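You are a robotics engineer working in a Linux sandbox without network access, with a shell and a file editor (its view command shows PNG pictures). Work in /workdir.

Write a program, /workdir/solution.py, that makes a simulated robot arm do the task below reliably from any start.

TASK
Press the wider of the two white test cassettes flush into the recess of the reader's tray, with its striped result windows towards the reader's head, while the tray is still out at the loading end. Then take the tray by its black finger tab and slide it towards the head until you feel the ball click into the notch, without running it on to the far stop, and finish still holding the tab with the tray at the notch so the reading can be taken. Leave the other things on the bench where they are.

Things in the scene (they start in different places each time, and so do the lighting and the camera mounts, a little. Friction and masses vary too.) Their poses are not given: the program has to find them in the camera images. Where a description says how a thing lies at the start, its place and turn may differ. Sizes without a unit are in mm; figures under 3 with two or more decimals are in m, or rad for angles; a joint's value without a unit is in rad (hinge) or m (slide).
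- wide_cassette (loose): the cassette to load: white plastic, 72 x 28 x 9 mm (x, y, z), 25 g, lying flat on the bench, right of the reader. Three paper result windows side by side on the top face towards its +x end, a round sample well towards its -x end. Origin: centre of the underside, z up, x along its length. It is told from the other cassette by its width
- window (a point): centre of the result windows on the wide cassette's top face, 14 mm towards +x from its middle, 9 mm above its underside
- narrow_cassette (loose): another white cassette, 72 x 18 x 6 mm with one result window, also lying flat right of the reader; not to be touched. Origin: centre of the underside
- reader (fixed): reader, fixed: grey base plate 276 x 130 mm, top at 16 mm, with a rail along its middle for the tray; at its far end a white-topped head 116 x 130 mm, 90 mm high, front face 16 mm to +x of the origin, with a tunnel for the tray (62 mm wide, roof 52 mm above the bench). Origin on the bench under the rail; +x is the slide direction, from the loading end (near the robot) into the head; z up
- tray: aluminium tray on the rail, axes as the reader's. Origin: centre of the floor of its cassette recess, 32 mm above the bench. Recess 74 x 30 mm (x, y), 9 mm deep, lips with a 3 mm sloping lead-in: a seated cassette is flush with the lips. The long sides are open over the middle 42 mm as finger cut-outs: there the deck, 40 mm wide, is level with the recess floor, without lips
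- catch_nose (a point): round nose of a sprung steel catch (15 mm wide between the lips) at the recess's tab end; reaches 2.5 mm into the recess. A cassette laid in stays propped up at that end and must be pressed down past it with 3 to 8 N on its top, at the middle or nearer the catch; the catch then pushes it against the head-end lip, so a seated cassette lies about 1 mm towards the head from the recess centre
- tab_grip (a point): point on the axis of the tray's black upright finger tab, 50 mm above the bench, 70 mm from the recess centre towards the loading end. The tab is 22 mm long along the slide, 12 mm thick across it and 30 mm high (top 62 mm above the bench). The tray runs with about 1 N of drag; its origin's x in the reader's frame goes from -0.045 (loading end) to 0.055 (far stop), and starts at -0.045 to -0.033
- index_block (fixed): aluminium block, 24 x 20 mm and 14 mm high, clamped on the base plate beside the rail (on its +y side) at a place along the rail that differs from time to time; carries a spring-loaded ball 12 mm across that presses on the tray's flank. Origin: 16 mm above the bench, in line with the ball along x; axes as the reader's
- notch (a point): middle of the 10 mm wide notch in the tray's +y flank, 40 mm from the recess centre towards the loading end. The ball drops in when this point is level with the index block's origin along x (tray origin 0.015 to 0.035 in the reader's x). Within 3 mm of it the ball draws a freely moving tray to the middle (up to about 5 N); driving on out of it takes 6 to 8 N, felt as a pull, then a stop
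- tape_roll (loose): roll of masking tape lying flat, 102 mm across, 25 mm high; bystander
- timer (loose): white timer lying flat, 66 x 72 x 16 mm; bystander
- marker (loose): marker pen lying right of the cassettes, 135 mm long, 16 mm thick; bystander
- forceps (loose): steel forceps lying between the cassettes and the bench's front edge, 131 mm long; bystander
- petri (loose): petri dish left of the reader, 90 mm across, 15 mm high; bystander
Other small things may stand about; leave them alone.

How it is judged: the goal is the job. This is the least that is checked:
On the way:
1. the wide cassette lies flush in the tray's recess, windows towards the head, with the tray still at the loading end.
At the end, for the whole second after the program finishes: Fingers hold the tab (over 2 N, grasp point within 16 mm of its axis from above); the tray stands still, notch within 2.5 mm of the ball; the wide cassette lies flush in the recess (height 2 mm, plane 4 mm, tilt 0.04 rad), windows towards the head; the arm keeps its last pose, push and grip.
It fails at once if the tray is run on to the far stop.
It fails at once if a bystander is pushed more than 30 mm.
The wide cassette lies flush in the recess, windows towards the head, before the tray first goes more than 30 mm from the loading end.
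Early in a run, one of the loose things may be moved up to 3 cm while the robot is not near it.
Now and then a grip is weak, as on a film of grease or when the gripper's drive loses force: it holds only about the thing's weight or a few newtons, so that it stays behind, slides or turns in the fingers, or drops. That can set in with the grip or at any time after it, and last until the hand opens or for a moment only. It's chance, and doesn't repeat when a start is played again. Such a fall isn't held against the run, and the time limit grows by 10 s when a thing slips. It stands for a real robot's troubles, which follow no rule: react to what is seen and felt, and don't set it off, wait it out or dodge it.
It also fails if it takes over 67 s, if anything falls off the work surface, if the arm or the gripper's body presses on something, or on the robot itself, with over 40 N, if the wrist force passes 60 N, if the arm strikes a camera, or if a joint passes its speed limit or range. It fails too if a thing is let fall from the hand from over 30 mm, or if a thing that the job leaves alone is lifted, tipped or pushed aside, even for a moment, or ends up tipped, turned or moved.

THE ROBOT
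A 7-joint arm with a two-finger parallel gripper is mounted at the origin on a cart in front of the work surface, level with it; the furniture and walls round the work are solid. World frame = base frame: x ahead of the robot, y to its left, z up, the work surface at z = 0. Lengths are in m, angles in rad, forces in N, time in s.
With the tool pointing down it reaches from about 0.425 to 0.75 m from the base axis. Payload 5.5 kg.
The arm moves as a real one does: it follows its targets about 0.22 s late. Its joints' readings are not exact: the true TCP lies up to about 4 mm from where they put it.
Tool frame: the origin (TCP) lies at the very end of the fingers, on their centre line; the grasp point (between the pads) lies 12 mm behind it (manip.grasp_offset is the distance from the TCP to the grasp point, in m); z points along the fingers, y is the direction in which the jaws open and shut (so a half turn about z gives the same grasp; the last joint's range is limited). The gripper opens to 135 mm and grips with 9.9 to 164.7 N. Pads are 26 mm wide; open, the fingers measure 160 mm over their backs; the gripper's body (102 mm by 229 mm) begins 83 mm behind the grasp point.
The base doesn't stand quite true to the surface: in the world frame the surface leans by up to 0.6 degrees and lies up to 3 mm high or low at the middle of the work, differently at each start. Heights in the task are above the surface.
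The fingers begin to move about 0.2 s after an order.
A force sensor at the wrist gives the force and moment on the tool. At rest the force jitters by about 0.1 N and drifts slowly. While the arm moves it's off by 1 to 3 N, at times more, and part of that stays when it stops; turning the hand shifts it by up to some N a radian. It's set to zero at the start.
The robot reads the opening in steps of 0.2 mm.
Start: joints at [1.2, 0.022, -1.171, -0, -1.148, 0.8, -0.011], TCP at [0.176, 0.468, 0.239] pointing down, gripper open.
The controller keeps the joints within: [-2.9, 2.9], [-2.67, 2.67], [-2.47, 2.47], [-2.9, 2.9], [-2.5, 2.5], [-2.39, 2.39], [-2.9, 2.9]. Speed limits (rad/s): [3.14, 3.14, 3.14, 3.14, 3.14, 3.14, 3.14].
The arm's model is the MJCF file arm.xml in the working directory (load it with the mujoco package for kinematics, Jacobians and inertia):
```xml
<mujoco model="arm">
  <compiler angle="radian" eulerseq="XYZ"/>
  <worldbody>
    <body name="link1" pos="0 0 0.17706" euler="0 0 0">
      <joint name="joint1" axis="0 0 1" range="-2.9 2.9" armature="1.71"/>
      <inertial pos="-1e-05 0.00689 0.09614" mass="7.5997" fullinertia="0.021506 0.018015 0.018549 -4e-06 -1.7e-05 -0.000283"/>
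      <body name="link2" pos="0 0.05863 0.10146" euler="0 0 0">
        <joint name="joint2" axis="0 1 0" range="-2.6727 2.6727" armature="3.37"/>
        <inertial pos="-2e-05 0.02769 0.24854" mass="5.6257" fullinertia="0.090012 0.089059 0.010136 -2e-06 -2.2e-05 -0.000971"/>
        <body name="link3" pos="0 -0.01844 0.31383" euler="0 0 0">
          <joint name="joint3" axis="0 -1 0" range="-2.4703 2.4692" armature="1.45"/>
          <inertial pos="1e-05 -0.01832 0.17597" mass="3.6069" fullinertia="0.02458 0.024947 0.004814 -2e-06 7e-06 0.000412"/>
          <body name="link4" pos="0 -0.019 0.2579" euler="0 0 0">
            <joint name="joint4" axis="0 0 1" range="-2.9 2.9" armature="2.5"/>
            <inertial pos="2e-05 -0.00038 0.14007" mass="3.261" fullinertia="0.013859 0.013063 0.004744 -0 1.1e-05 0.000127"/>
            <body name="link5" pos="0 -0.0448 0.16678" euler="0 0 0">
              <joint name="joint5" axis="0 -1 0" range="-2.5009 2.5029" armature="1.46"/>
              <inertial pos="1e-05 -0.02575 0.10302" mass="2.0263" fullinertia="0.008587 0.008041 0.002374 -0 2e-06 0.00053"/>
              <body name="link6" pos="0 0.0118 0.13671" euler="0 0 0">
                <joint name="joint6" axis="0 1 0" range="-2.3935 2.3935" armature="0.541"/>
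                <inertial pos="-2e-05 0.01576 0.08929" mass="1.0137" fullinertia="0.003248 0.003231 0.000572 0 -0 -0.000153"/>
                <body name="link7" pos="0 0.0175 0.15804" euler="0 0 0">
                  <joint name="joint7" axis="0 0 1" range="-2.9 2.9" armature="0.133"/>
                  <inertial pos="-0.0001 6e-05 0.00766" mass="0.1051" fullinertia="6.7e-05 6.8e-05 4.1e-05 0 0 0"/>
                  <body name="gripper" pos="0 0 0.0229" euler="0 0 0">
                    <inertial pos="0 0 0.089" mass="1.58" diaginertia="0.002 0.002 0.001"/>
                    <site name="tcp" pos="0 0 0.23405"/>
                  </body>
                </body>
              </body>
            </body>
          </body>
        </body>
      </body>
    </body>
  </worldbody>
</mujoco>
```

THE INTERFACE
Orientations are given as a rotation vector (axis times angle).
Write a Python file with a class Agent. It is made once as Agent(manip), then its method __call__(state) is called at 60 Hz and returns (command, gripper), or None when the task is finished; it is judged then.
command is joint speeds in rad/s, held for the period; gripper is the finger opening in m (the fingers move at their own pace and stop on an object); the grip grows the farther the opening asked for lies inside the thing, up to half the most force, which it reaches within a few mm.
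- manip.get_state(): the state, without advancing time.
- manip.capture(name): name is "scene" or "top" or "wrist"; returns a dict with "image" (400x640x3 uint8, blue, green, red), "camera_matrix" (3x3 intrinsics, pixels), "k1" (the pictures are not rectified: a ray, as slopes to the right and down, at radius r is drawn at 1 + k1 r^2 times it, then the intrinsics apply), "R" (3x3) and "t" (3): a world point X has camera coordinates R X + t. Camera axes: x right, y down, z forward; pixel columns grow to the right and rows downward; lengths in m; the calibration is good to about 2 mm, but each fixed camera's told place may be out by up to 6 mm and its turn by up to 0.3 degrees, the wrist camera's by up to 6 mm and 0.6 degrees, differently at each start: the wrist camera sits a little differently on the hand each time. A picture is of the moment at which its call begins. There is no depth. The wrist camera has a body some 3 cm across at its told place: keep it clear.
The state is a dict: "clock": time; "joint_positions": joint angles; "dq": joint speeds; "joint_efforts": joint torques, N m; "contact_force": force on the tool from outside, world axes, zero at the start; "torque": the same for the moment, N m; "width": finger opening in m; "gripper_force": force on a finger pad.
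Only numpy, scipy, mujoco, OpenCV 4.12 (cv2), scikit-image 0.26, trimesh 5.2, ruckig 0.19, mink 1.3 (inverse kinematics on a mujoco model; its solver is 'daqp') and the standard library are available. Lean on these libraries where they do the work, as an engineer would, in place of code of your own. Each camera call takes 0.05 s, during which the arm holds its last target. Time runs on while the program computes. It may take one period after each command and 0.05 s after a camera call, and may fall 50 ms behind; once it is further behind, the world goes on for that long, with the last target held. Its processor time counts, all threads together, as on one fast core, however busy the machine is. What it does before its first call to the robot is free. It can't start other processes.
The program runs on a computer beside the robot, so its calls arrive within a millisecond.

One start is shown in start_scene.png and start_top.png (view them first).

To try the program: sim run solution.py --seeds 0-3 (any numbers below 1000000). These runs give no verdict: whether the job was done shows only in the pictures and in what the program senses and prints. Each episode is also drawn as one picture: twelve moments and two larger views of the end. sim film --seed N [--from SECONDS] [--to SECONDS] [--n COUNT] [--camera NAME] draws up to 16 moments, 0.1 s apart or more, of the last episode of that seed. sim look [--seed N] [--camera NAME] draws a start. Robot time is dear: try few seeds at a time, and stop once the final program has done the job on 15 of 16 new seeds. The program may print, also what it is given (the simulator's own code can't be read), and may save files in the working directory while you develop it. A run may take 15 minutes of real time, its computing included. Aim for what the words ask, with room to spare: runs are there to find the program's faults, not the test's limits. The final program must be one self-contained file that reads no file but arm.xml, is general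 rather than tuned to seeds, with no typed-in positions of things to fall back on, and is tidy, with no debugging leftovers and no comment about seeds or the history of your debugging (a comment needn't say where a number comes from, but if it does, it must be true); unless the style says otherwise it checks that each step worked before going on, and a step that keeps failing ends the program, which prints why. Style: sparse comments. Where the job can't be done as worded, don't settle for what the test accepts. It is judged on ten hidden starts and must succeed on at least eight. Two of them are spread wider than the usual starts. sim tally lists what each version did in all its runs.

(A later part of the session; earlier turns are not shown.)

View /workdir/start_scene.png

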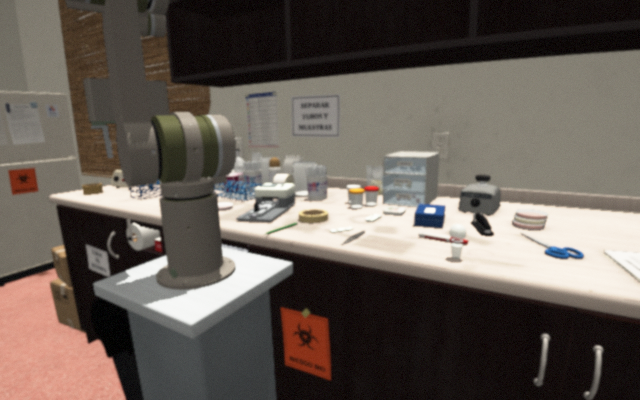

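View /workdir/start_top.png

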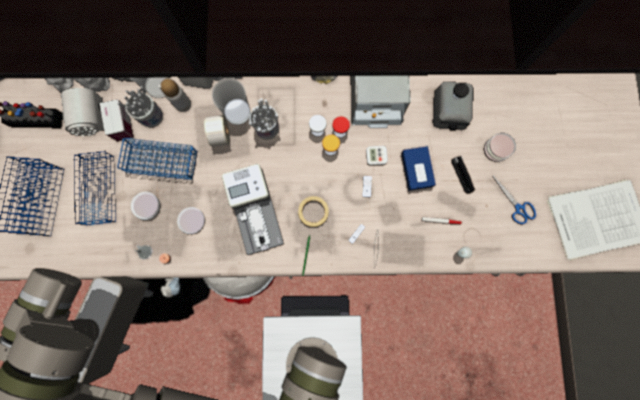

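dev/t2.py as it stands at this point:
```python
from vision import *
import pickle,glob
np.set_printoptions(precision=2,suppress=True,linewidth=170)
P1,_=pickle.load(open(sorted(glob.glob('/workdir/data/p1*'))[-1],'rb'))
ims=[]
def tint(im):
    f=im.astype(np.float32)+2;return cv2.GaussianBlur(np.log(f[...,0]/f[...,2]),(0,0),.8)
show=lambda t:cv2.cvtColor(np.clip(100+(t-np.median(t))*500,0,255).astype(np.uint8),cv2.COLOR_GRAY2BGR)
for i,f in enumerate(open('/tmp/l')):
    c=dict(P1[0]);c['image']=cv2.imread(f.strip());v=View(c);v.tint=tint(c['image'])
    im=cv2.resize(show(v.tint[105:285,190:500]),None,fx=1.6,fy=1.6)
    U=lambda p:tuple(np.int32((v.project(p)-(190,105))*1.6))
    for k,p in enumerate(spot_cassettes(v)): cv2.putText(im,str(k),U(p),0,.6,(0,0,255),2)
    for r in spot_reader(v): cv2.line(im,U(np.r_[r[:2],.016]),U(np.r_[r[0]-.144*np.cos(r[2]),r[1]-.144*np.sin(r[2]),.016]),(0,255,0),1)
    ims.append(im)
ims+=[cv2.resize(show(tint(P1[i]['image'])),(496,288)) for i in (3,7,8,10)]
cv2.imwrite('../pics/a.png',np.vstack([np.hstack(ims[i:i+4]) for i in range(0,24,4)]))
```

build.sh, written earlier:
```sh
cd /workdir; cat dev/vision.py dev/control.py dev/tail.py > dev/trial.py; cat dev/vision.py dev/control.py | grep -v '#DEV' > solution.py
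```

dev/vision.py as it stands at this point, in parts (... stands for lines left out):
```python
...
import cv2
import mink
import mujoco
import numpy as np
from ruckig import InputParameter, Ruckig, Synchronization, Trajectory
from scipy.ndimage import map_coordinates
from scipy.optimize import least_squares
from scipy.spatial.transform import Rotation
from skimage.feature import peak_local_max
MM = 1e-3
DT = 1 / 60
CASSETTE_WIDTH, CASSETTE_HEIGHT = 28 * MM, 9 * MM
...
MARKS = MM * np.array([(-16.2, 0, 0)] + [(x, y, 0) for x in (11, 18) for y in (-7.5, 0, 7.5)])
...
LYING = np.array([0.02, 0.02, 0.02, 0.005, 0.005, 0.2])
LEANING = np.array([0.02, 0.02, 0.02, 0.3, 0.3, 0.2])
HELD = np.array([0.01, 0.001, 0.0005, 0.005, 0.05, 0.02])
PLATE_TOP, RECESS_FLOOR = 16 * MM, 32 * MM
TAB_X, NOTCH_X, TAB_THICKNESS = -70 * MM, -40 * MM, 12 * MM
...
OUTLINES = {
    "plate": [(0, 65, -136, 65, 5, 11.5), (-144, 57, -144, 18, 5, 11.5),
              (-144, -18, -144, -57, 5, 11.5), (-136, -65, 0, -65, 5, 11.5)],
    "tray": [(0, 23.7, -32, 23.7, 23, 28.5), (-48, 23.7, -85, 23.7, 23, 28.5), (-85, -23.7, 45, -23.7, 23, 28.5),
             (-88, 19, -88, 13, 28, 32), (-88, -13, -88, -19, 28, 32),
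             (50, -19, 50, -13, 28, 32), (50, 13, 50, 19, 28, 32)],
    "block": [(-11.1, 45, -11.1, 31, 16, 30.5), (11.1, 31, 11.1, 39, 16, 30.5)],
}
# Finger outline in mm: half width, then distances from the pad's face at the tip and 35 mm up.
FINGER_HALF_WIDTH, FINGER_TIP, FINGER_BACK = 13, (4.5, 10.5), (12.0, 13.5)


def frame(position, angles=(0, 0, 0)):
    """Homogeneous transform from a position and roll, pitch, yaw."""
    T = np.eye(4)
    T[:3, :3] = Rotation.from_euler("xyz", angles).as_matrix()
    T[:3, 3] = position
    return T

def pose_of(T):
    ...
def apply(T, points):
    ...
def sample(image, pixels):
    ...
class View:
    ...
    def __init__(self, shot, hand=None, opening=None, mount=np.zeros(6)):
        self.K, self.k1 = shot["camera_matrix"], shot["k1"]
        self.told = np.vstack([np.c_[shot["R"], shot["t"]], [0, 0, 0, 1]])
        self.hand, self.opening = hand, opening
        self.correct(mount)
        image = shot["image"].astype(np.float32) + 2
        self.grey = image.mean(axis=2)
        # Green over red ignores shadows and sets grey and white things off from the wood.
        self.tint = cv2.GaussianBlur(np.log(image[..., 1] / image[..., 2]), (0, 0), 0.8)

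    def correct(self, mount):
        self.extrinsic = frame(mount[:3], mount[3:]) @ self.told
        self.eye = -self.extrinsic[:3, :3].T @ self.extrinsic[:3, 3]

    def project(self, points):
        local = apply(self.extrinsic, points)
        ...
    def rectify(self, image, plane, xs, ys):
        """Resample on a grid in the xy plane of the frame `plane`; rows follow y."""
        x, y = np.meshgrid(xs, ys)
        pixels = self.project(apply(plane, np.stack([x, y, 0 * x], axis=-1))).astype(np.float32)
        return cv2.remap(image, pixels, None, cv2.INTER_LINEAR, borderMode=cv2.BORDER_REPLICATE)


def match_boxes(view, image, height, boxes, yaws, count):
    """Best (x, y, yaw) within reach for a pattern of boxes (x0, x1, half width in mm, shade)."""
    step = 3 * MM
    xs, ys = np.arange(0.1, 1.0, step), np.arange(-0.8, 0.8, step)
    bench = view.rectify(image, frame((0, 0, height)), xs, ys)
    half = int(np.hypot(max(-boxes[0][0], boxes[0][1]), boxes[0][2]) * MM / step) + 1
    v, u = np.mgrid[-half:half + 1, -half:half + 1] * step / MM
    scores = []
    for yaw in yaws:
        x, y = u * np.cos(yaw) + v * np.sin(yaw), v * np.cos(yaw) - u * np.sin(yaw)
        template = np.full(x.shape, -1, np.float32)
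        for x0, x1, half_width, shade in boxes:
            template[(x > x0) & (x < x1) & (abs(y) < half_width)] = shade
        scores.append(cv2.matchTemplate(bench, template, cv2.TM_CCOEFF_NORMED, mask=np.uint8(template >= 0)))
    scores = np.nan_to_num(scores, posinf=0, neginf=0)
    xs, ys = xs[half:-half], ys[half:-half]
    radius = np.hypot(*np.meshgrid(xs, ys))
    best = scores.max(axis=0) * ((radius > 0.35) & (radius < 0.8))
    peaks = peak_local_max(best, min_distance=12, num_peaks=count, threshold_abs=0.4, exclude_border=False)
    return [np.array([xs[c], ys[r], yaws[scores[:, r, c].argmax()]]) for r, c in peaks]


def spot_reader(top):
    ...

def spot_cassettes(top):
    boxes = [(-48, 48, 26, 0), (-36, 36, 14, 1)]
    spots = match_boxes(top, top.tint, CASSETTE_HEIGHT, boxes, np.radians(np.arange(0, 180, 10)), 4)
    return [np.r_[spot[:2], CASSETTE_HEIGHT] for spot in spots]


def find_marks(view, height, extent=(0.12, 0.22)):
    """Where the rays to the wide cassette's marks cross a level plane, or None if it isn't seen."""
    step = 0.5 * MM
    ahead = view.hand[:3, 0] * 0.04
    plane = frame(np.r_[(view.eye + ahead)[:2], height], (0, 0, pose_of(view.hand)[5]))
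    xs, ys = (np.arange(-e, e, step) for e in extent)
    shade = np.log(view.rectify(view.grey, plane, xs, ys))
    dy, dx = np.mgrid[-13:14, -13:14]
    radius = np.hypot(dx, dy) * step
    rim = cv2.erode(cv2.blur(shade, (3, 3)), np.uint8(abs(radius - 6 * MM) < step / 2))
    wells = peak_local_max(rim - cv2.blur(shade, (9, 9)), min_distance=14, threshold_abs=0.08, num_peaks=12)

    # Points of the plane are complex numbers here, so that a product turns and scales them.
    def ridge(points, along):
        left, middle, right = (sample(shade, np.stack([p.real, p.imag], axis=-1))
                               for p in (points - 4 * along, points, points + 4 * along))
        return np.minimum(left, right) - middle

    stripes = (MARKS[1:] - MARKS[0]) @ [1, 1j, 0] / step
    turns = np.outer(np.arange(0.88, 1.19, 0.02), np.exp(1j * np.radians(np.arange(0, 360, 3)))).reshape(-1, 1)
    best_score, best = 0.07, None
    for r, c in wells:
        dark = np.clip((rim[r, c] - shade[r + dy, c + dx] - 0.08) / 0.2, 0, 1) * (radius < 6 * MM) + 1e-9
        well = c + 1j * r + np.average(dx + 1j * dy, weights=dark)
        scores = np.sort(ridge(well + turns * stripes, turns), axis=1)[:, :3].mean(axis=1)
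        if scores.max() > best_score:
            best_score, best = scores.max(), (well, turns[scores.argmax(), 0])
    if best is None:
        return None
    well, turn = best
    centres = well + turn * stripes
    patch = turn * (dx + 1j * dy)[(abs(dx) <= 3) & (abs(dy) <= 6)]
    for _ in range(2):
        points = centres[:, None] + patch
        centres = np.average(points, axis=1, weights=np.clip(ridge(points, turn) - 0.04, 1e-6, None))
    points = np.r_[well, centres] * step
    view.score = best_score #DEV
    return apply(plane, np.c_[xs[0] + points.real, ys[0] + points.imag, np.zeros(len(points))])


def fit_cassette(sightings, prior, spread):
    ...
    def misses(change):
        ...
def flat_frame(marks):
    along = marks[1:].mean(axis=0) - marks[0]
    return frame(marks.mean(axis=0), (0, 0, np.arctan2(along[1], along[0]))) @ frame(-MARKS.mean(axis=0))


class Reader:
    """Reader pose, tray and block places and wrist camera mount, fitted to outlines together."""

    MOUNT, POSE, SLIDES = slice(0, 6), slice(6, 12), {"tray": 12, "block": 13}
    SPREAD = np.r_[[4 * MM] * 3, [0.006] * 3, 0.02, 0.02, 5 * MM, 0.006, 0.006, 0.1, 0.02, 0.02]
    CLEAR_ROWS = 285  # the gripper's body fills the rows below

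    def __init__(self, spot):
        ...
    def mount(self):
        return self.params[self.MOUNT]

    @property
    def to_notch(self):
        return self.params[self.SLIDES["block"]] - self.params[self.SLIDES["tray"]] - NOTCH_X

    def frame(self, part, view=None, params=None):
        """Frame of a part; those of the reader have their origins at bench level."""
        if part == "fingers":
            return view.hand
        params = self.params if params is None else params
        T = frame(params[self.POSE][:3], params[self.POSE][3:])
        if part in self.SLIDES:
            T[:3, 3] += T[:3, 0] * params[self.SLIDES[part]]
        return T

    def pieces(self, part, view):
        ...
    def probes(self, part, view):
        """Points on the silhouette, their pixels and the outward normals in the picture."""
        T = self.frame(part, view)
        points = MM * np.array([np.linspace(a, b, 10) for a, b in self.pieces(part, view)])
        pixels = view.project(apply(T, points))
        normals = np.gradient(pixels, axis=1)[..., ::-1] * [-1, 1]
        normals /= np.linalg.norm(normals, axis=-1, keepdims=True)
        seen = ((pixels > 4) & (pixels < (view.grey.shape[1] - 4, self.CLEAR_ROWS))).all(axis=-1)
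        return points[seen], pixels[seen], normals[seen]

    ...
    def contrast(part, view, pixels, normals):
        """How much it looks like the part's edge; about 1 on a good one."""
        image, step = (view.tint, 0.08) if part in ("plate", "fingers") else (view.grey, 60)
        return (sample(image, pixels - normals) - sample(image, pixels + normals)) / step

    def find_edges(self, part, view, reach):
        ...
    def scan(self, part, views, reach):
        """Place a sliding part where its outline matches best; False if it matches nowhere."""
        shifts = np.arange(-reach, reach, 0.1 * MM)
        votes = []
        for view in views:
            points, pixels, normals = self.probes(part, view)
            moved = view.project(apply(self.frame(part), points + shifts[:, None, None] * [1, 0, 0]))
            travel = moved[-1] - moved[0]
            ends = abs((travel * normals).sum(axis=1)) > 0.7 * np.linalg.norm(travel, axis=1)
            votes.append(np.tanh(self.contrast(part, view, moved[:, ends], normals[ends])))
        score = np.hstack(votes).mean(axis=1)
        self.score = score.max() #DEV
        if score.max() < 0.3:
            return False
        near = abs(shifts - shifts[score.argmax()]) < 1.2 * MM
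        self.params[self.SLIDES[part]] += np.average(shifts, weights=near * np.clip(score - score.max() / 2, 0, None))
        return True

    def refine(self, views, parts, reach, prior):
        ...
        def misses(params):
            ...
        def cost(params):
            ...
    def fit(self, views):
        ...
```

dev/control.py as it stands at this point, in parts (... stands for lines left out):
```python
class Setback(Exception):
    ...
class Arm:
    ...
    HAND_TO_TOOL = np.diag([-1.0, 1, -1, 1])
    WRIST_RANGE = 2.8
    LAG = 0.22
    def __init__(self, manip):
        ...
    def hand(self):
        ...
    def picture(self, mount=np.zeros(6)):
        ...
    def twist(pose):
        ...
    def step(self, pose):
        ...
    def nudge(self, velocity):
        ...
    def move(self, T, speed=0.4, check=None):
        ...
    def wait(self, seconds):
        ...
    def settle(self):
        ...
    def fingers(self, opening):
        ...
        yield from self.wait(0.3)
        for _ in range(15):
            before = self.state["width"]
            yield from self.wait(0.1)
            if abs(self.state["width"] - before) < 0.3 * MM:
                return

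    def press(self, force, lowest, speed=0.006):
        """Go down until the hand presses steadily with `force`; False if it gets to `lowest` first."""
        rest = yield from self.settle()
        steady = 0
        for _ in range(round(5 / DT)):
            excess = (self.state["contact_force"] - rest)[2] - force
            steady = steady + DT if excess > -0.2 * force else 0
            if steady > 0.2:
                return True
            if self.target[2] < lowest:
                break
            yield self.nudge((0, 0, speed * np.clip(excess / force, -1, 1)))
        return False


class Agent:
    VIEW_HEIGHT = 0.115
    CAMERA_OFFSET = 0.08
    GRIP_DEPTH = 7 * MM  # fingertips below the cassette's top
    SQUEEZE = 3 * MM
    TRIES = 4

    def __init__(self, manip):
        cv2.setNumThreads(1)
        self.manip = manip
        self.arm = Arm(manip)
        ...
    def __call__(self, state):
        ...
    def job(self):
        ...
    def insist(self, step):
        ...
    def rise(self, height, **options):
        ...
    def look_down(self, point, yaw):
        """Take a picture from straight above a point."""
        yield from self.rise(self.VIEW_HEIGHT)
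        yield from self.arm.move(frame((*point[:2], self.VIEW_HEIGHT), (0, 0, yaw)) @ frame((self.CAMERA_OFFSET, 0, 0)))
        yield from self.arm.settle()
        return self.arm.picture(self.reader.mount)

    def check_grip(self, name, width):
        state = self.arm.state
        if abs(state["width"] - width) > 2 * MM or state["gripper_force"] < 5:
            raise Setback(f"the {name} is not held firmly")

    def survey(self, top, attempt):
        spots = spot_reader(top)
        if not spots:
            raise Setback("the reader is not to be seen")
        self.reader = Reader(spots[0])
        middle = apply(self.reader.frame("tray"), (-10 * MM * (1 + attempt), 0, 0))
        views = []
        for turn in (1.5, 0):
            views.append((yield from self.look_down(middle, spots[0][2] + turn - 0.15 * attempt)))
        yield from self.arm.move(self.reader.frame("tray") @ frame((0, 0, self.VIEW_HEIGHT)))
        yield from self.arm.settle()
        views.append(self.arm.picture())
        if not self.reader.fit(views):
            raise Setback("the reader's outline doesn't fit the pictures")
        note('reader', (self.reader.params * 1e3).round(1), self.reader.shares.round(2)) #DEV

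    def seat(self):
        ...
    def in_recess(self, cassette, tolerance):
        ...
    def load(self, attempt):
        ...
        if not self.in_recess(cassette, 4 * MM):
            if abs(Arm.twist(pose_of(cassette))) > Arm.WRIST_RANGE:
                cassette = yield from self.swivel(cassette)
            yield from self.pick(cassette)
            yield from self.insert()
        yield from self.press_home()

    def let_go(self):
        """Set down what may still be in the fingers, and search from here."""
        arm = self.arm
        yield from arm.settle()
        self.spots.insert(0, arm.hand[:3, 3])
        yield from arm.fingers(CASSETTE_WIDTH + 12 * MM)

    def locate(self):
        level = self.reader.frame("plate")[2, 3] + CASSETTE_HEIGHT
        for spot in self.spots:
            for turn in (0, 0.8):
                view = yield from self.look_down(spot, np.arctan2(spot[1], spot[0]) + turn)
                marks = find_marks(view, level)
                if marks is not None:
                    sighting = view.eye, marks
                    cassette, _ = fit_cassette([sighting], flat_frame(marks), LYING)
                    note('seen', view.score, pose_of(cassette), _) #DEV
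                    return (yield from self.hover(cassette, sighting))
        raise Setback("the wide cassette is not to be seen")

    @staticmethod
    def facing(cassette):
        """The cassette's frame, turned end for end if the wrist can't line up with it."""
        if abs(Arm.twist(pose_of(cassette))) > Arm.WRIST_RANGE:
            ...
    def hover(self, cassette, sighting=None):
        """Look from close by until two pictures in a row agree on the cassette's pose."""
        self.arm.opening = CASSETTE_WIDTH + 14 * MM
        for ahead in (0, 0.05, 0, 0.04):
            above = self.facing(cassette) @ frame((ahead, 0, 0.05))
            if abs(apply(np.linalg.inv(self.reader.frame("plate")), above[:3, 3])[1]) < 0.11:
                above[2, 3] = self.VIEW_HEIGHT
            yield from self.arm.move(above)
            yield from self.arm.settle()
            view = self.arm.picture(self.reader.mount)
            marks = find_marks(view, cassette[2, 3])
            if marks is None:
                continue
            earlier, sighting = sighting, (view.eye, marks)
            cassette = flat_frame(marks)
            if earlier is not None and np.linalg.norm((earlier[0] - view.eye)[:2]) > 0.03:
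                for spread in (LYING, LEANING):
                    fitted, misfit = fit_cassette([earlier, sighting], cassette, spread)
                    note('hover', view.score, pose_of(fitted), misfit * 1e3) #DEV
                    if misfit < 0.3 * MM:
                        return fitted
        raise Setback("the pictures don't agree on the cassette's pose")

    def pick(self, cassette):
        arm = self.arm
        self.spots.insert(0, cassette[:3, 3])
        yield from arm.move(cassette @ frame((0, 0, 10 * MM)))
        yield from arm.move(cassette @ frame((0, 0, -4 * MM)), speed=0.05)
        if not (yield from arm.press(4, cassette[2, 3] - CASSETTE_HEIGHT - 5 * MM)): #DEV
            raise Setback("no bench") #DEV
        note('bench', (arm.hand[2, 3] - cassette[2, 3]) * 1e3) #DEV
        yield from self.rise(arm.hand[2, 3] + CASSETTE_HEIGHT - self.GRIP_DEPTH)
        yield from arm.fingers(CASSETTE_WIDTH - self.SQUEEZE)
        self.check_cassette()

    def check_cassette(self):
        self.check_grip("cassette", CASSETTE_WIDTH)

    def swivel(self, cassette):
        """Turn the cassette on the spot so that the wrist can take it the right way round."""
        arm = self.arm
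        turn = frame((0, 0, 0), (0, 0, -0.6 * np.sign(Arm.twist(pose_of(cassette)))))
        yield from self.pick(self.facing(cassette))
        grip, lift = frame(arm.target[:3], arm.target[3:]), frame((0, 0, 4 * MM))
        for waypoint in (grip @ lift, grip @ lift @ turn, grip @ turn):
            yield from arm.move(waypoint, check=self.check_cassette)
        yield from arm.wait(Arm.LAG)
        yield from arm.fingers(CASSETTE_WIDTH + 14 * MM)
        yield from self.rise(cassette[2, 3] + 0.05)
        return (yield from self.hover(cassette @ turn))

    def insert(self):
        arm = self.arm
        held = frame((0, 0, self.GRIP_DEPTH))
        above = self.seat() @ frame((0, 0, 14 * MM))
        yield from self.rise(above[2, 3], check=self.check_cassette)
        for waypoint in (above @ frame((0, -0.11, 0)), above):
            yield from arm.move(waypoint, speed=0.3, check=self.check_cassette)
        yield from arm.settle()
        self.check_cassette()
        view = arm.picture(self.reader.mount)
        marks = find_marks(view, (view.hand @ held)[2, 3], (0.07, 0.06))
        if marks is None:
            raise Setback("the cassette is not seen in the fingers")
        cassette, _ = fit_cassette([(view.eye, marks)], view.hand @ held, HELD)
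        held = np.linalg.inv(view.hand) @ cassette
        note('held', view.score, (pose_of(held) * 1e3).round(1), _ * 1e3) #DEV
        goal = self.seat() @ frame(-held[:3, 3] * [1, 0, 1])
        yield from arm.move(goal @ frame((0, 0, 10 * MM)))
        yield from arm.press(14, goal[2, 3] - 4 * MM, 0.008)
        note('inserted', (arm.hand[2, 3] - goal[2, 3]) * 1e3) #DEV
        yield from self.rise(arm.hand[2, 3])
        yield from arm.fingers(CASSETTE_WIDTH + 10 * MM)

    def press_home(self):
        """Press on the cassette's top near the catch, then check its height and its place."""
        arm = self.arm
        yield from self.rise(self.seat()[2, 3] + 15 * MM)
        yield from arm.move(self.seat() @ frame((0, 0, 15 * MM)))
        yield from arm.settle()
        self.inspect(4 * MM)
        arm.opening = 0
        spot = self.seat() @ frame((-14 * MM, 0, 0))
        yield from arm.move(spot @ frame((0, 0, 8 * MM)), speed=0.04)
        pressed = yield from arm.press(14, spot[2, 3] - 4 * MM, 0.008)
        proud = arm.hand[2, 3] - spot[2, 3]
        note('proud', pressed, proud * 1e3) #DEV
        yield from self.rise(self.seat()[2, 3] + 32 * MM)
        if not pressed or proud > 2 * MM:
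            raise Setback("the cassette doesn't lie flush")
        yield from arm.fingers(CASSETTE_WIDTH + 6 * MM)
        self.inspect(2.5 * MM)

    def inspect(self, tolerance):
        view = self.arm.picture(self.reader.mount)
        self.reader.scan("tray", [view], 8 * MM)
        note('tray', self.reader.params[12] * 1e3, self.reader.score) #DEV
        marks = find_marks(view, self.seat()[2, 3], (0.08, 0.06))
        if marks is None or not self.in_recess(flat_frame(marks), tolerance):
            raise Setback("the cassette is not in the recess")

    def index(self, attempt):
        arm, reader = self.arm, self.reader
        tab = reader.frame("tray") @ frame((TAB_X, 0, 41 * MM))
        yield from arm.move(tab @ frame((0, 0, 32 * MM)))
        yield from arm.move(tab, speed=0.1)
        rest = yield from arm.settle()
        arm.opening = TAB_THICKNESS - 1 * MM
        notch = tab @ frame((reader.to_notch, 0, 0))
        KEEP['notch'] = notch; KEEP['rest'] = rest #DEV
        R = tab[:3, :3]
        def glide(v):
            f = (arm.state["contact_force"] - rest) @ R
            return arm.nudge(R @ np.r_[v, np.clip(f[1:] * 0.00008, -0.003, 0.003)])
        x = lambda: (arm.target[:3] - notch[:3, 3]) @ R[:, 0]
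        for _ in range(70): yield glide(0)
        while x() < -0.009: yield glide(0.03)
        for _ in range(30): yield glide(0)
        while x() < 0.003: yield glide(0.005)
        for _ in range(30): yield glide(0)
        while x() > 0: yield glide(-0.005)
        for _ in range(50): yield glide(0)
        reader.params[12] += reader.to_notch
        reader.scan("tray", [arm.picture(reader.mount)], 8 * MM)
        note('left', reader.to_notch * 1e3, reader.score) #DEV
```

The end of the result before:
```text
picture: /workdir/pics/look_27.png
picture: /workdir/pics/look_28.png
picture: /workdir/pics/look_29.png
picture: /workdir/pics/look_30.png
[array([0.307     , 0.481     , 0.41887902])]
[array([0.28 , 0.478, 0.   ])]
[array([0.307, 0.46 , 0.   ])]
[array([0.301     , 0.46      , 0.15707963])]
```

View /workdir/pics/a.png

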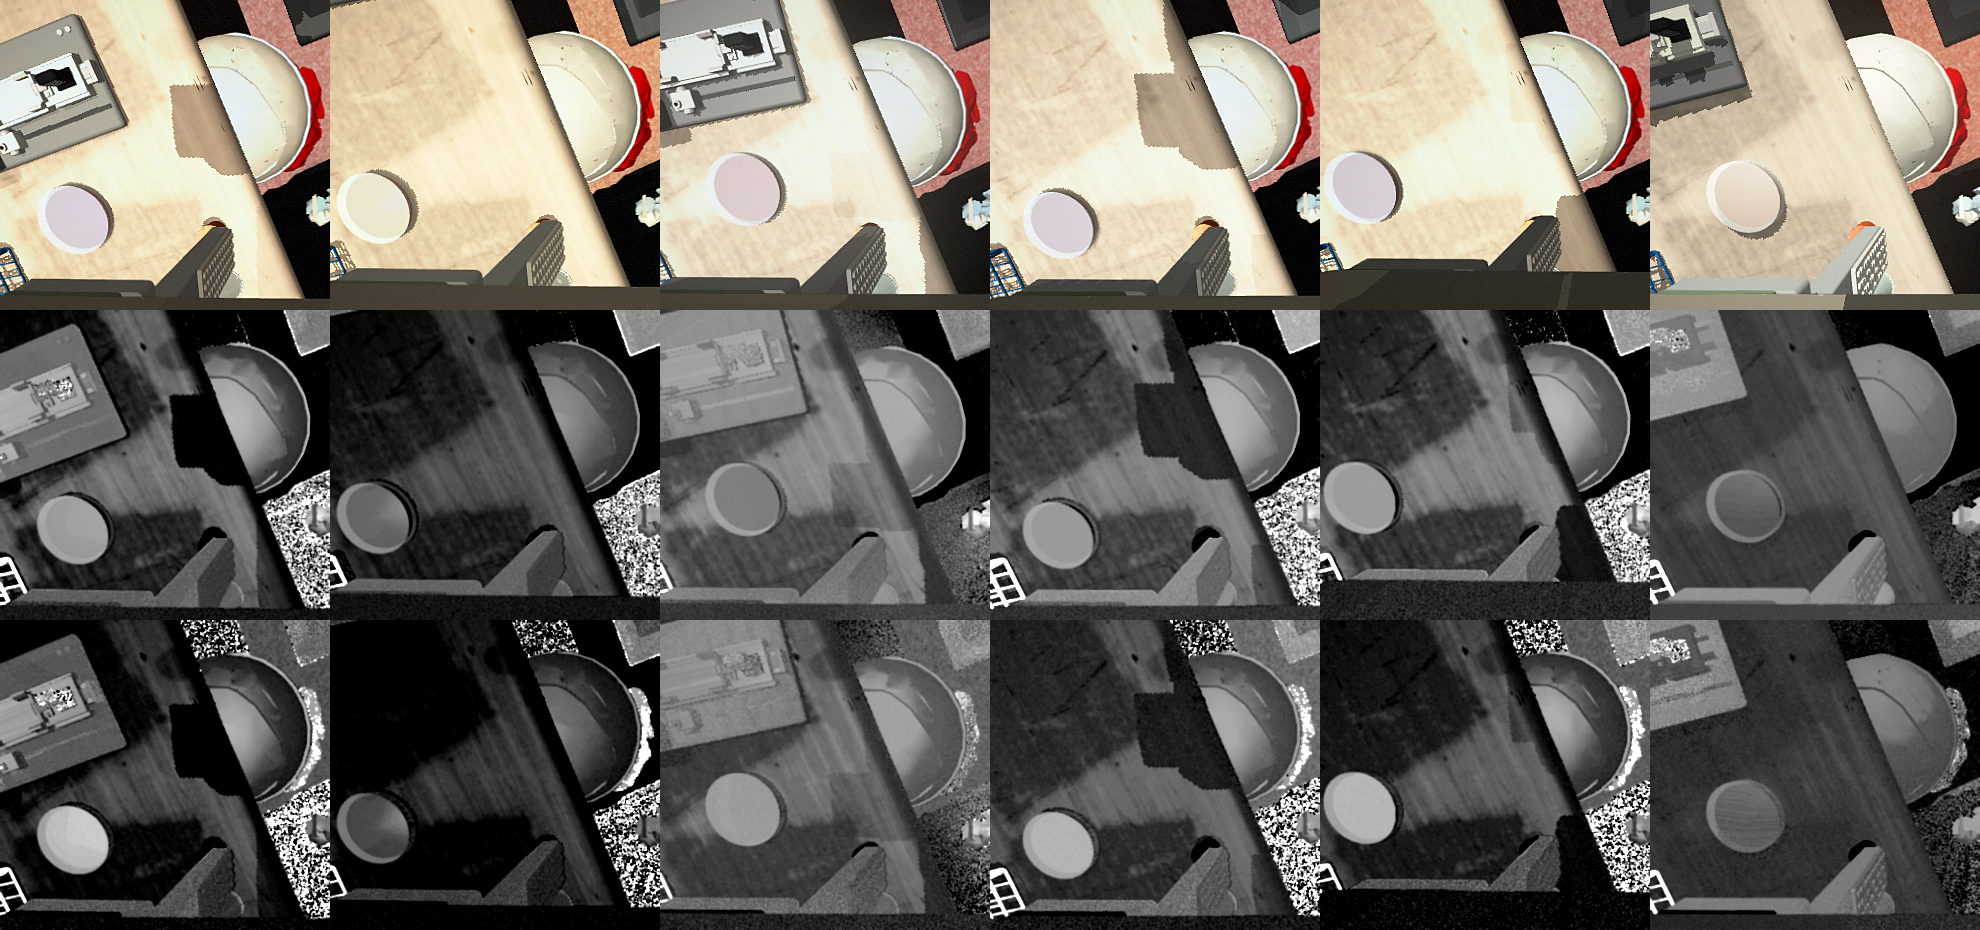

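```bash
cd /workdir/dev; python - <<'E'
s=open('vision.py').read()
def rep(a,b):
    global s
    assert a in s,a
    s=s.replace(a,b)
def between(a,b,new):
    global s
    i=s.index(a);j=s.index(b,i) if b else len(s);s=s[:i]+new+s[j:]
between("        # Green over red","    def correct",'''        # Blue over red ignores shadows and sets grey and white things off from the wood.
        tint = np.log(image[..., 0] / image[..., 2])
        self.tint = cv2.GaussianBlur(tint, (0, 0), 0.8)
        # Overexposed wood loses its colour, whereas the dull grey parts are never overexposed.
        glare = np.clip((image[..., 2] - 215) / 20, 0, 1)
        self.dull = cv2.GaussianBlur(tint + glare * (np.percentile(tint, 20) - tint), (0, 0), 0.8)

''')
between("def match_boxes","def find_marks",'''def match_boxes(view, height, layers, yaws, count):
    """Best (x, y, yaw) within reach; a layer is an image and its boxes (x0, x1, half width in mm, shade)."""
    step = 4 * MM
    xs, ys = np.arange(0.1, 1.0, step), np.arange(-0.8, 0.8, step)
    extent = max(np.hypot(max(-x0, x1), width) for _, boxes in layers for x0, x1, width, _ in boxes)
    half = int(extent * MM / step) + 1
    v, u = np.mgrid[-half:half + 1, -half:half + 1] * step / MM
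    scores = np.zeros((len(yaws), len(ys) - 2 * half, len(xs) - 2 * half))
    for image, boxes in layers:
        bench = view.rectify(image, frame((0, 0, height)), xs, ys)
        for score, yaw in zip(scores, yaws):
            x, y = u * np.cos(yaw) + v * np.sin(yaw), v * np.cos(yaw) - u * np.sin(yaw)
            template = np.full(x.shape, -1, np.float32)
            for x0, x1, width, shade in boxes:
                template[(x > x0) & (x < x1) & (abs(y) < width)] = shade
            match = cv2.matchTemplate(bench, template, cv2.TM_CCOEFF_NORMED, mask=np.uint8(template >= 0))
            score += np.where(abs(match) <= 1, match, 0) / len(layers)
    xs, ys = xs[half:-half], ys[half:-half]
    radius = np.hypot(*np.meshgrid(xs, ys))
    best = scores.max(axis=0) * ((radius > 0.33) & (radius < 0.8))
    peaks = peak_local_max(best, min_distance=9, num_peaks=count, threshold_abs=0.3, exclude_border=False)
    return [np.array([xs[c], ys[r], yaws[scores[:, r, c].argmax()]]) for r, c in peaks]


def spot_reader(top):
    shades = [(-160, 60, 80, 0.8), (-144, 12, 65, 0.3), (-127, 11, 23, 1), (-120, -98, 10, 0)]
    tints = [(-160, 110, 85, 0), (-144, 110, 65, 1)]
    tint = np.clip(top.tint, *np.percentile(top.tint[top.grey > top.grey.mean()], (20, 95)))
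    return match_boxes(top, PLATE_TOP, [(top.grey, shades), (tint, tints)], np.radians(np.arange(-72, 73, 4)), 1)


def spot_cassettes(top):
    tints = [(-48, 48, 26, 0), (-36, 36, 14, 1)]
    return match_boxes(top, CASSETTE_HEIGHT, [(top.tint, tints)], np.radians(np.arange(0, 180, 10)), 3)


''')
rep("    CLEAR_ROWS = 285  # the gripper's body fills the rows below\n","")
rep("FINGER_HALF_WIDTH, FINGER_TIP, FINGER_BACK = 13, (4.5, 10.5), (12.0, 13.5)\n","FINGER_HALF_WIDTH, FINGER_TIP, FINGER_BACK = 13, (4.5, 10.5), (12.0, 13.5)\n# Edge of the gripper's body, which fills the wrist picture below it.\nBODY_EDGE = MM * np.array([-51, 0, 144])\n")
rep("        seen = ((pixels > 4) & (pixels < (view.grey.shape[1] - 4, self.CLEAR_ROWS))).all(axis=-1)","        last_row = view.project(apply(view.hand, BODY_EDGE))[1]\n        seen = ((pixels > 4) & (pixels + 4 < (view.grey.shape[1], last_row))).all(axis=-1)")
rep("(view.tint, 0.08)","(view.dull, 0.1)")
open('vision.py','w').write(s)

s=open('control.py').read()
between("    def press(self","class Agent",'''    def lower(self, goal, force, speed=0.008):
        """Creep down to a point, steering out joint friction's error; True if `force` is met first."""
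        rest = yield from self.settle()
        for _ in range(round((2 + (self.target[2] - goal[2]) / speed) / DT)):
            push = (self.state["contact_force"] - rest)[2]
            error = goal - self.hand[:3, 3]
            if push > force:
                return True
            if error[2] > -speed * self.LAG / 2:
                break
            steer = 1.5 * error[:2] if push < 3 else (0, 0)
            yield self.nudge((*steer, -speed * np.clip(1 - push / force, 0.3, 1)))
        return False

    def glide(self, axes, speed, rest):
        """One step along the first of `axes`, giving way to forces along the other two."""
        across = ((self.state["contact_force"] - rest) @ axes)[1:]
        return self.nudge(axes @ np.r_[speed, np.clip(across * 0.2 * MM, -6 * MM, 6 * MM)])


''')
rep("GRIP_DEPTH = 7 * MM  # fingertips below the cassette's top\n    SQUEEZE = 3 * MM","GRIP_DEPTH = 6.5 * MM  # fingertips below the cassette's top\n    STRADDLE = CASSETTE_WIDTH + 10 * MM")
between("    def check_grip","    def survey",'''    def holds(self, width, force=0):
        state = self.arm.state
        return abs(state["width"] - width) < 1.8 * MM and state["gripper_force"] >= force

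''')
between("    def let_go","    def locate",'''    def let_go(self):
        """Set down what may still be in the fingers, and search from here."""
        arm = self.arm
        here = arm.hand[:3, 3]
        self.spots.insert(0, here)
        yield from arm.settle()
        if arm.opening < CASSETTE_WIDTH and arm.state["width"] > CASSETTE_WIDTH - 2 * MM:
            yield from arm.lower(np.r_[arm.hand[:2, 3], self.reader.frame("plate")[2, 3] + 8 * MM], 5, 0.015)
        yield from arm.fingers(max(self.STRADDLE, arm.state["width"] + 4 * MM))

''')
rep("        level = self.reader.frame(\"plate\")[2, 3] + CASSETTE_HEIGHT\n","        self.arm.opening = self.STRADDLE\n        level = self.reader.frame(\"plate\")[2, 3] + CASSETTE_HEIGHT\n")
rep("        self.arm.opening = CASSETTE_WIDTH + 14 * MM\n","")
between("        yield from arm.move(cassette @ frame((0, 0, 10 * MM)))","    def swivel",'''        yield from arm.move(cassette @ frame((0, 0, 3 * MM)), speed=0.15)
        if (yield from arm.lower(apply(cassette, (0, 0, -self.GRIP_DEPTH)), 4)):
            note('touched') #DEV
            yield from self.rise(arm.hand[2, 3] + 2 * MM)
        yield from arm.fingers(CASSETTE_WIDTH - 3 * MM)
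        note('grip', apply(np.linalg.inv(cassette), arm.hand[:3, 3]) * 1e3, arm.state['width'] * 1e3, arm.state['gripper_force']) #DEV
        if not self.holds(CASSETTE_WIDTH, 8):
            raise Setback("the grip on the cassette is not firm")

    def check_cassette(self):
        if not self.holds(CASSETTE_WIDTH):
            raise Setback("the cassette slipped from the fingers")

''')
rep("        self.spots.insert(0, cassette[:3, 3])\n","        yield from arm.move(frame((*cassette[:2, 3], arm.target[2]), pose_of(cassette)[3:]))\n")
rep("arm.fingers(CASSETTE_WIDTH + 14 * MM)","arm.fingers(self.STRADDLE)")
between("        if marks is None:\n            raise Setback(\"the cassette is not seen in","    def press_home",'''        if marks is not None:
            held = np.linalg.inv(view.hand) @ fit_cassette([(view.eye, marks)], view.hand @ held, HELD)[0]
            note('held', view.score, (pose_of(held) * 1e3).round(1)) #DEV
        goal = self.seat() @ frame(-held[:3, 3] * [1, 0, 1])
        yield from arm.move(goal @ frame((0, 0, 15 * MM)))
        yield from arm.lower(apply(goal, (0, 0, -4 * MM)), 11)
        note('inserted', apply(np.linalg.inv(goal), arm.hand[:3, 3]) * 1e3) #DEV
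        yield from self.rise(arm.hand[2, 3])
        yield from arm.fingers(self.STRADDLE)

''')
rep("arm.press(14, spot[2, 3] - 4 * MM, 0.008)","arm.lower(apply(spot, (0, 0, -4 * MM)), 11)")
between("    def index(self",None,'''    def index(self, attempt):
        arm, reader = self.arm, self.reader
        if attempt:
            yield from arm.fingers(self.STRADDLE)
            yield from self.rise(self.seat()[2, 3] + 32 * MM)
            yield from arm.settle()
            self.see_tray(0.08)
        tab = reader.frame("tray") @ frame((TAB_X, 0, 44 * MM))
        yield from arm.move(tab @ frame((0, 0, 29 * MM)))
        yield from arm.move(tab @ frame((0, 0, 10 * MM)), speed=0.1)
        if (yield from arm.lower(tab[:3, 3], 6)):
            raise Setback("the fingers met something on the way down to the tab")
        rest = yield from arm.wait(0.3)
        yield from arm.fingers(TAB_THICKNESS - 1 * MM)
        note('tab', (arm.state['contact_force'] - rest) @ tab[:3, :3], arm.state['gripper_force']) #DEV
        self.check_tab()
        start = arm.hand[:3, 3]
        yield from self.slide(tab[:3, :3], reader.to_notch, rest)
        reader.shift("tray", (arm.hand[:3, 3] - start) @ tab[:3, 0])
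        note('felt', reader.to_notch * 1e3, (arm.state['contact_force'] - rest) @ tab[:3, :3]) #DEV
        self.see_tray(8 * MM)
        if abs(reader.to_notch) > 2 * MM:
            raise Setback("the tray is not at the notch")
        self.check_tab()

    def check_tab(self):
        if not self.holds(TAB_THICKNESS, 8):
            raise Setback("the grip on the tab is not firm")

    def see_tray(self, reach):
        view = self.arm.picture(self.reader.mount)
        if not self.reader.scan("tray", [view], reach):
            raise Setback("the tray is not where it should be")
        note('tray', self.reader.params[12] * 1e3, 'left', self.reader.to_notch * 1e3, self.reader.score) #DEV
        return view

    def slide(self, axes, distance, rest):
        """Slide the tray until the ball's pull turns into a stop, about `distance` from here."""
        arm = self.arm
        axes = axes * [np.copysign(1, distance), 1, 1]
        notch = arm.hand[:3, 3] @ axes[:, 0] + abs(distance)
        KEEP['notch'] = arm.hand @ frame((distance, 0, 0)); KEEP['rest'] = rest #DEV
        pull, strongest = 0, -np.inf
        for tick in range(round(12 / DT)):
            self.check_tab()
            force = (arm.state["contact_force"] - rest) @ axes
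            pull += 0.4 * (force[0] - pull)
            left = notch - arm.hand[:3, 3] @ axes[:, 0]
            if left < 3 * MM:
                strongest = max(strongest, pull)
                if pull < min(strongest - 2.5, 0):
                    break
            if left < -4 * MM or pull < -15 or np.linalg.norm(force) > 45:
                raise Setback("the tray jammed or passed the notch without a click")
            speed = np.clip(min(1.6 * (left - 3 * MM), 0.02 * tick * DT), 3 * MM, 30 * MM)
            yield arm.glide(axes, speed, rest)
        else:
            raise Setback("the tray didn't get to the notch")
        note('click', left * 1e3, strongest) #DEV
        # The target has run ahead of the hand: take it back so as not to drive out of the notch.
        while (arm.target[:3] - arm.hand[:3, 3]) @ axes[:, 0] > 0:
            yield arm.nudge(-0.02 * axes[:, 0])
        yield from arm.settle()
''')
between("        view = self.arm.picture(self.reader.mount)\n        self.reader.scan","        marks = find_marks(view, self.seat()","        view = self.see_tray(8 * MM)\n")
rep("arm.fingers(CASSETTE_WIDTH + 6 * MM)","arm.fingers(self.STRADDLE)")
open('control.py','w').write(s)
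s=open('vision.py').read()
rep("        self.params[self.SLIDES[part]] += np.average(shifts, weights=near * np.clip(score - score.max() / 2, 0, None))","        self.shift(part, np.average(shifts, weights=near * np.clip(score - score.max() / 2, 0, None)))")
rep("    def frame(self, part,","    def shift(self, part, distance):\n        self.params[self.SLIDES[part]] += distance\n\n    def frame(self, part,")
open('vision.py','w').write(s)
E
sed -i 's/U(p),0/U(np.r_[p[:2],.009]),0/' t2.py; python t2.py; sh build.sh; cd ..; sim run dev/trial.py --seeds 5-8
```

View /workdir/pics/a.png

```text
seed 5: ran (1.91 s, 0.56 s of it while the program computed)
  peaks (forces smoothed over 0.04 s; joint_speed as a share of its limit): {'wrist_N': 0.05, 'joint_speed': 0.0}
  printed:
    Traceback (most recent call last):
      File "/workdir/dev/trial.py", line 718, in __call__
        try: r = super().__call__(st)
                 ~~~~~~~~~~~~~~~~^^^^
      File "/workdir/dev/trial.py", line 437, in __call__
        return next(self.script), self.arm.opening
               ~~~~^^^^^^^^^^^^^
      File "/workdir/dev/trial.py", line 447, in job
        yield from self.insist(lambda attempt: self.survey(top, attempt))
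      File "/workdir/dev/trial.py", line 454, in insist
        return (yield from step(attempt))
                ^^^^^^^^^^^^^^^^^^^^^^^^
      File "/workdir/dev/trial.py", line 475, in survey
        spots = spot_reader(top)
      File "/workdir/dev/trial.py", line 122, in spot_reader
        return match_boxes(top, PLATE_TOP, [(top.grey, shades), (tint, tints)], np.radians(np.arange(-72, 73, 4)), 1)
      File "/workdir/dev/trial.py", line 109, in match_boxes
        match = cv2.matchTemplate(bench, template, cv2.TM_CCOEFF_NORMED, mask=np.uint8(template >= 0))
    cv2.error: OpenCV(4.12.0) /io/opencv/modules/imgproc/src/templmatch.cpp:1168: error: (-215:Assertion failed) (depth == CV_8U || depth == CV_32F) && type == _templ.type() && _img.dims() <= 2 in function 'matchTemplate'
    
    
    data/r_1799216108421.pkl
seed 6: ran (1.89 s, 0.54 s of it while the program computed)
  peaks (forces smoothed over 0.04 s; joint_speed as a share of its limit): {'wrist_N': 0.03, 'joint_speed': 0.0}
  printed:
    Traceback (most recent call last):
      File "/workdir/dev/trial.py", line 718, in __call__
        try: r = super().__call__(st)
                 ~~~~~~~~~~~~~~~~^^^^
      File "/workdir/dev/trial.py", line 437, in __call__
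        return next(self.script), self.arm.opening
               ~~~~^^^^^^^^^^^^^
      File "/workdir/dev/trial.py", line 447, in job
        yield from self.insist(lambda attempt: self.survey(top, attempt))
      File "/workdir/dev/trial.py", line 454, in insist
        return (yield from step(attempt))
                ^^^^^^^^^^^^^^^^^^^^^^^^
      File "/workdir/dev/trial.py", line 475, in survey
        spots = spot_reader(top)
      File "/workdir/dev/trial.py", line 122, in spot_reader
        return match_boxes(top, PLATE_TOP, [(top.grey, shades), (tint, tints)], np.radians(np.arange(-72, 73, 4)), 1)
      File "/workdir/dev/trial.py", line 109, in match_boxes
        match = cv2.matchTemplate(bench, template, cv2.TM_CCOEFF_NORMED, mask=np.uint8(template >= 0))
    cv2.error: OpenCV(4.12.0) /io/opencv/modules/imgproc/src/templmatch.cpp:1168: error: (-215:Assertion failed) (depth == CV_8U || depth == CV_32F) && type == _templ.type() && _img.dims() <= 2 in function 'matchTemplate'
    
    
    data/r_1799216108476.pkl
seed 7: ran (1.87 s, 0.53 s of it while the program computed)
  peaks (forces smoothed over 0.04 s; joint_speed as a share of its limit): {'wrist_N': 0.08, 'joint_speed': 0.0}
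  printed:
    Traceback (most recent call last):
      File "/workdir/dev/trial.py", line 718, in __call__
        try: r = super().__call__(st)
                 ~~~~~~~~~~~~~~~~^^^^
      File "/workdir/dev/trial.py", line 437, in __call__
        return next(self.script), self.arm.opening
               ~~~~^^^^^^^^^^^^^
      File "/workdir/dev/trial.py", line 447, in job
        yield from self.insist(lambda attempt: self.survey(top, attempt))
      File "/workdir/dev/trial.py", line 454, in insist
        return (yield from step(attempt))
                ^^^^^^^^^^^^^^^^^^^^^^^^
      File "/workdir/dev/trial.py", line 475, in survey
        spots = spot_reader(top)
      File "/workdir/dev/trial.py", line 122, in spot_reader
        return match_boxes(top, PLATE_TOP, [(top.grey, shades), (tint, tints)], np.radians(np.arange(-72, 73, 4)), 1)
      File "/workdir/dev/trial.py", line 109, in match_boxes
        match = cv2.matchTemplate(bench, template, cv2.TM_CCOEFF_NORMED, mask=np.uint8(template >= 0))
    cv2.error: OpenCV(4.12.0) /io/opencv/modules/imgproc/src/templmatch.cpp:1168: error: (-215:Assertion failed) (depth == CV_8U || depth == CV_32F) && type == _templ.type() && _img.dims() <= 2 in function 'matchTemplate'
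    
    
    data/r_1799216108433.pkl
seed 8: ran (1.89 s, 0.54 s of it while the program computed)
  peaks (forces smoothed over 0.04 s; joint_speed as a share of its limit): {'wrist_N': 0.03, 'joint_speed': 0.0}
  printed:
    Traceback (most recent call last):
      File "/workdir/dev/trial.py", line 718, in __call__
        try: r = super().__call__(st)
                 ~~~~~~~~~~~~~~~~^^^^
      File "/workdir/dev/trial.py", line 437, in __call__
        return next(self.script), self.arm.opening
               ~~~~^^^^^^^^^^^^^
      File "/workdir/dev/trial.py", line 447, in job
        yield from self.insist(lambda attempt: self.survey(top, attempt))
      File "/workdir/dev/trial.py", line 454, in insist
        return (yield from step(attempt))
                ^^^^^^^^^^^^^^^^^^^^^^^^
      File "/workdir/dev/trial.py", line 475, in survey
        spots = spot_reader(top)
      File "/workdir/dev/trial.py", line 122, in spot_reader
        return match_boxes(top, PLATE_TOP, [(top.grey, shades), (tint, tints)], np.radians(np.arange(-72, 73, 4)), 1)
      File "/workdir/dev/trial.py", line 109, in match_boxes
        match = cv2.matchTemplate(bench, template, cv2.TM_CCOEFF_NORMED, mask=np.uint8(template >= 0))
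    cv2.error: OpenCV(4.12.0) /io/opencv/modules/imgproc/src/templmatch.cpp:1168: error: (-215:Assertion failed) (depth == CV_8U || depth == CV_32F) && type == _templ.type() && _img.dims() <= 2 in function 'matchTemplate'
    
    
    data/r_1799216108451.pkl
4 run
Traceback (most recent call last):
  File "/workdir/dev/t2.py", line 14, in <module>
    for r in spot_reader(v): cv2.line(im,U(np.r_[r[:2],.016]),U(np.r_[r[0]-.144*np.cos(r[2]),r[1]-.144*np.sin(r[2]),.016]),(0,255,0),1)
             ~~~~~~~~~~~^^^
  File "/workdir/dev/vision.py", line 122, in spot_reader
    return match_boxes(top, PLATE_TOP, [(top.grey, shades), (tint, tints)], np.radians(np.arange(-72, 73, 4)), 1)
  File "/workdir/dev/vision.py", line 109, in match_boxes
    match = cv2.matchTemplate(bench, template, cv2.TM_CCOEFF_NORMED, mask=np.uint8(template >= 0))
cv2.error: OpenCV(4.12.0) /io/opencv/modules/imgproc/src/templmatch.cpp:1168: error: (-215:Assertion failed) (depth == CV_8U || depth == CV_32F) && type == _templ.type() && _img.dims() <= 2 in function 'matchTemplate'
```

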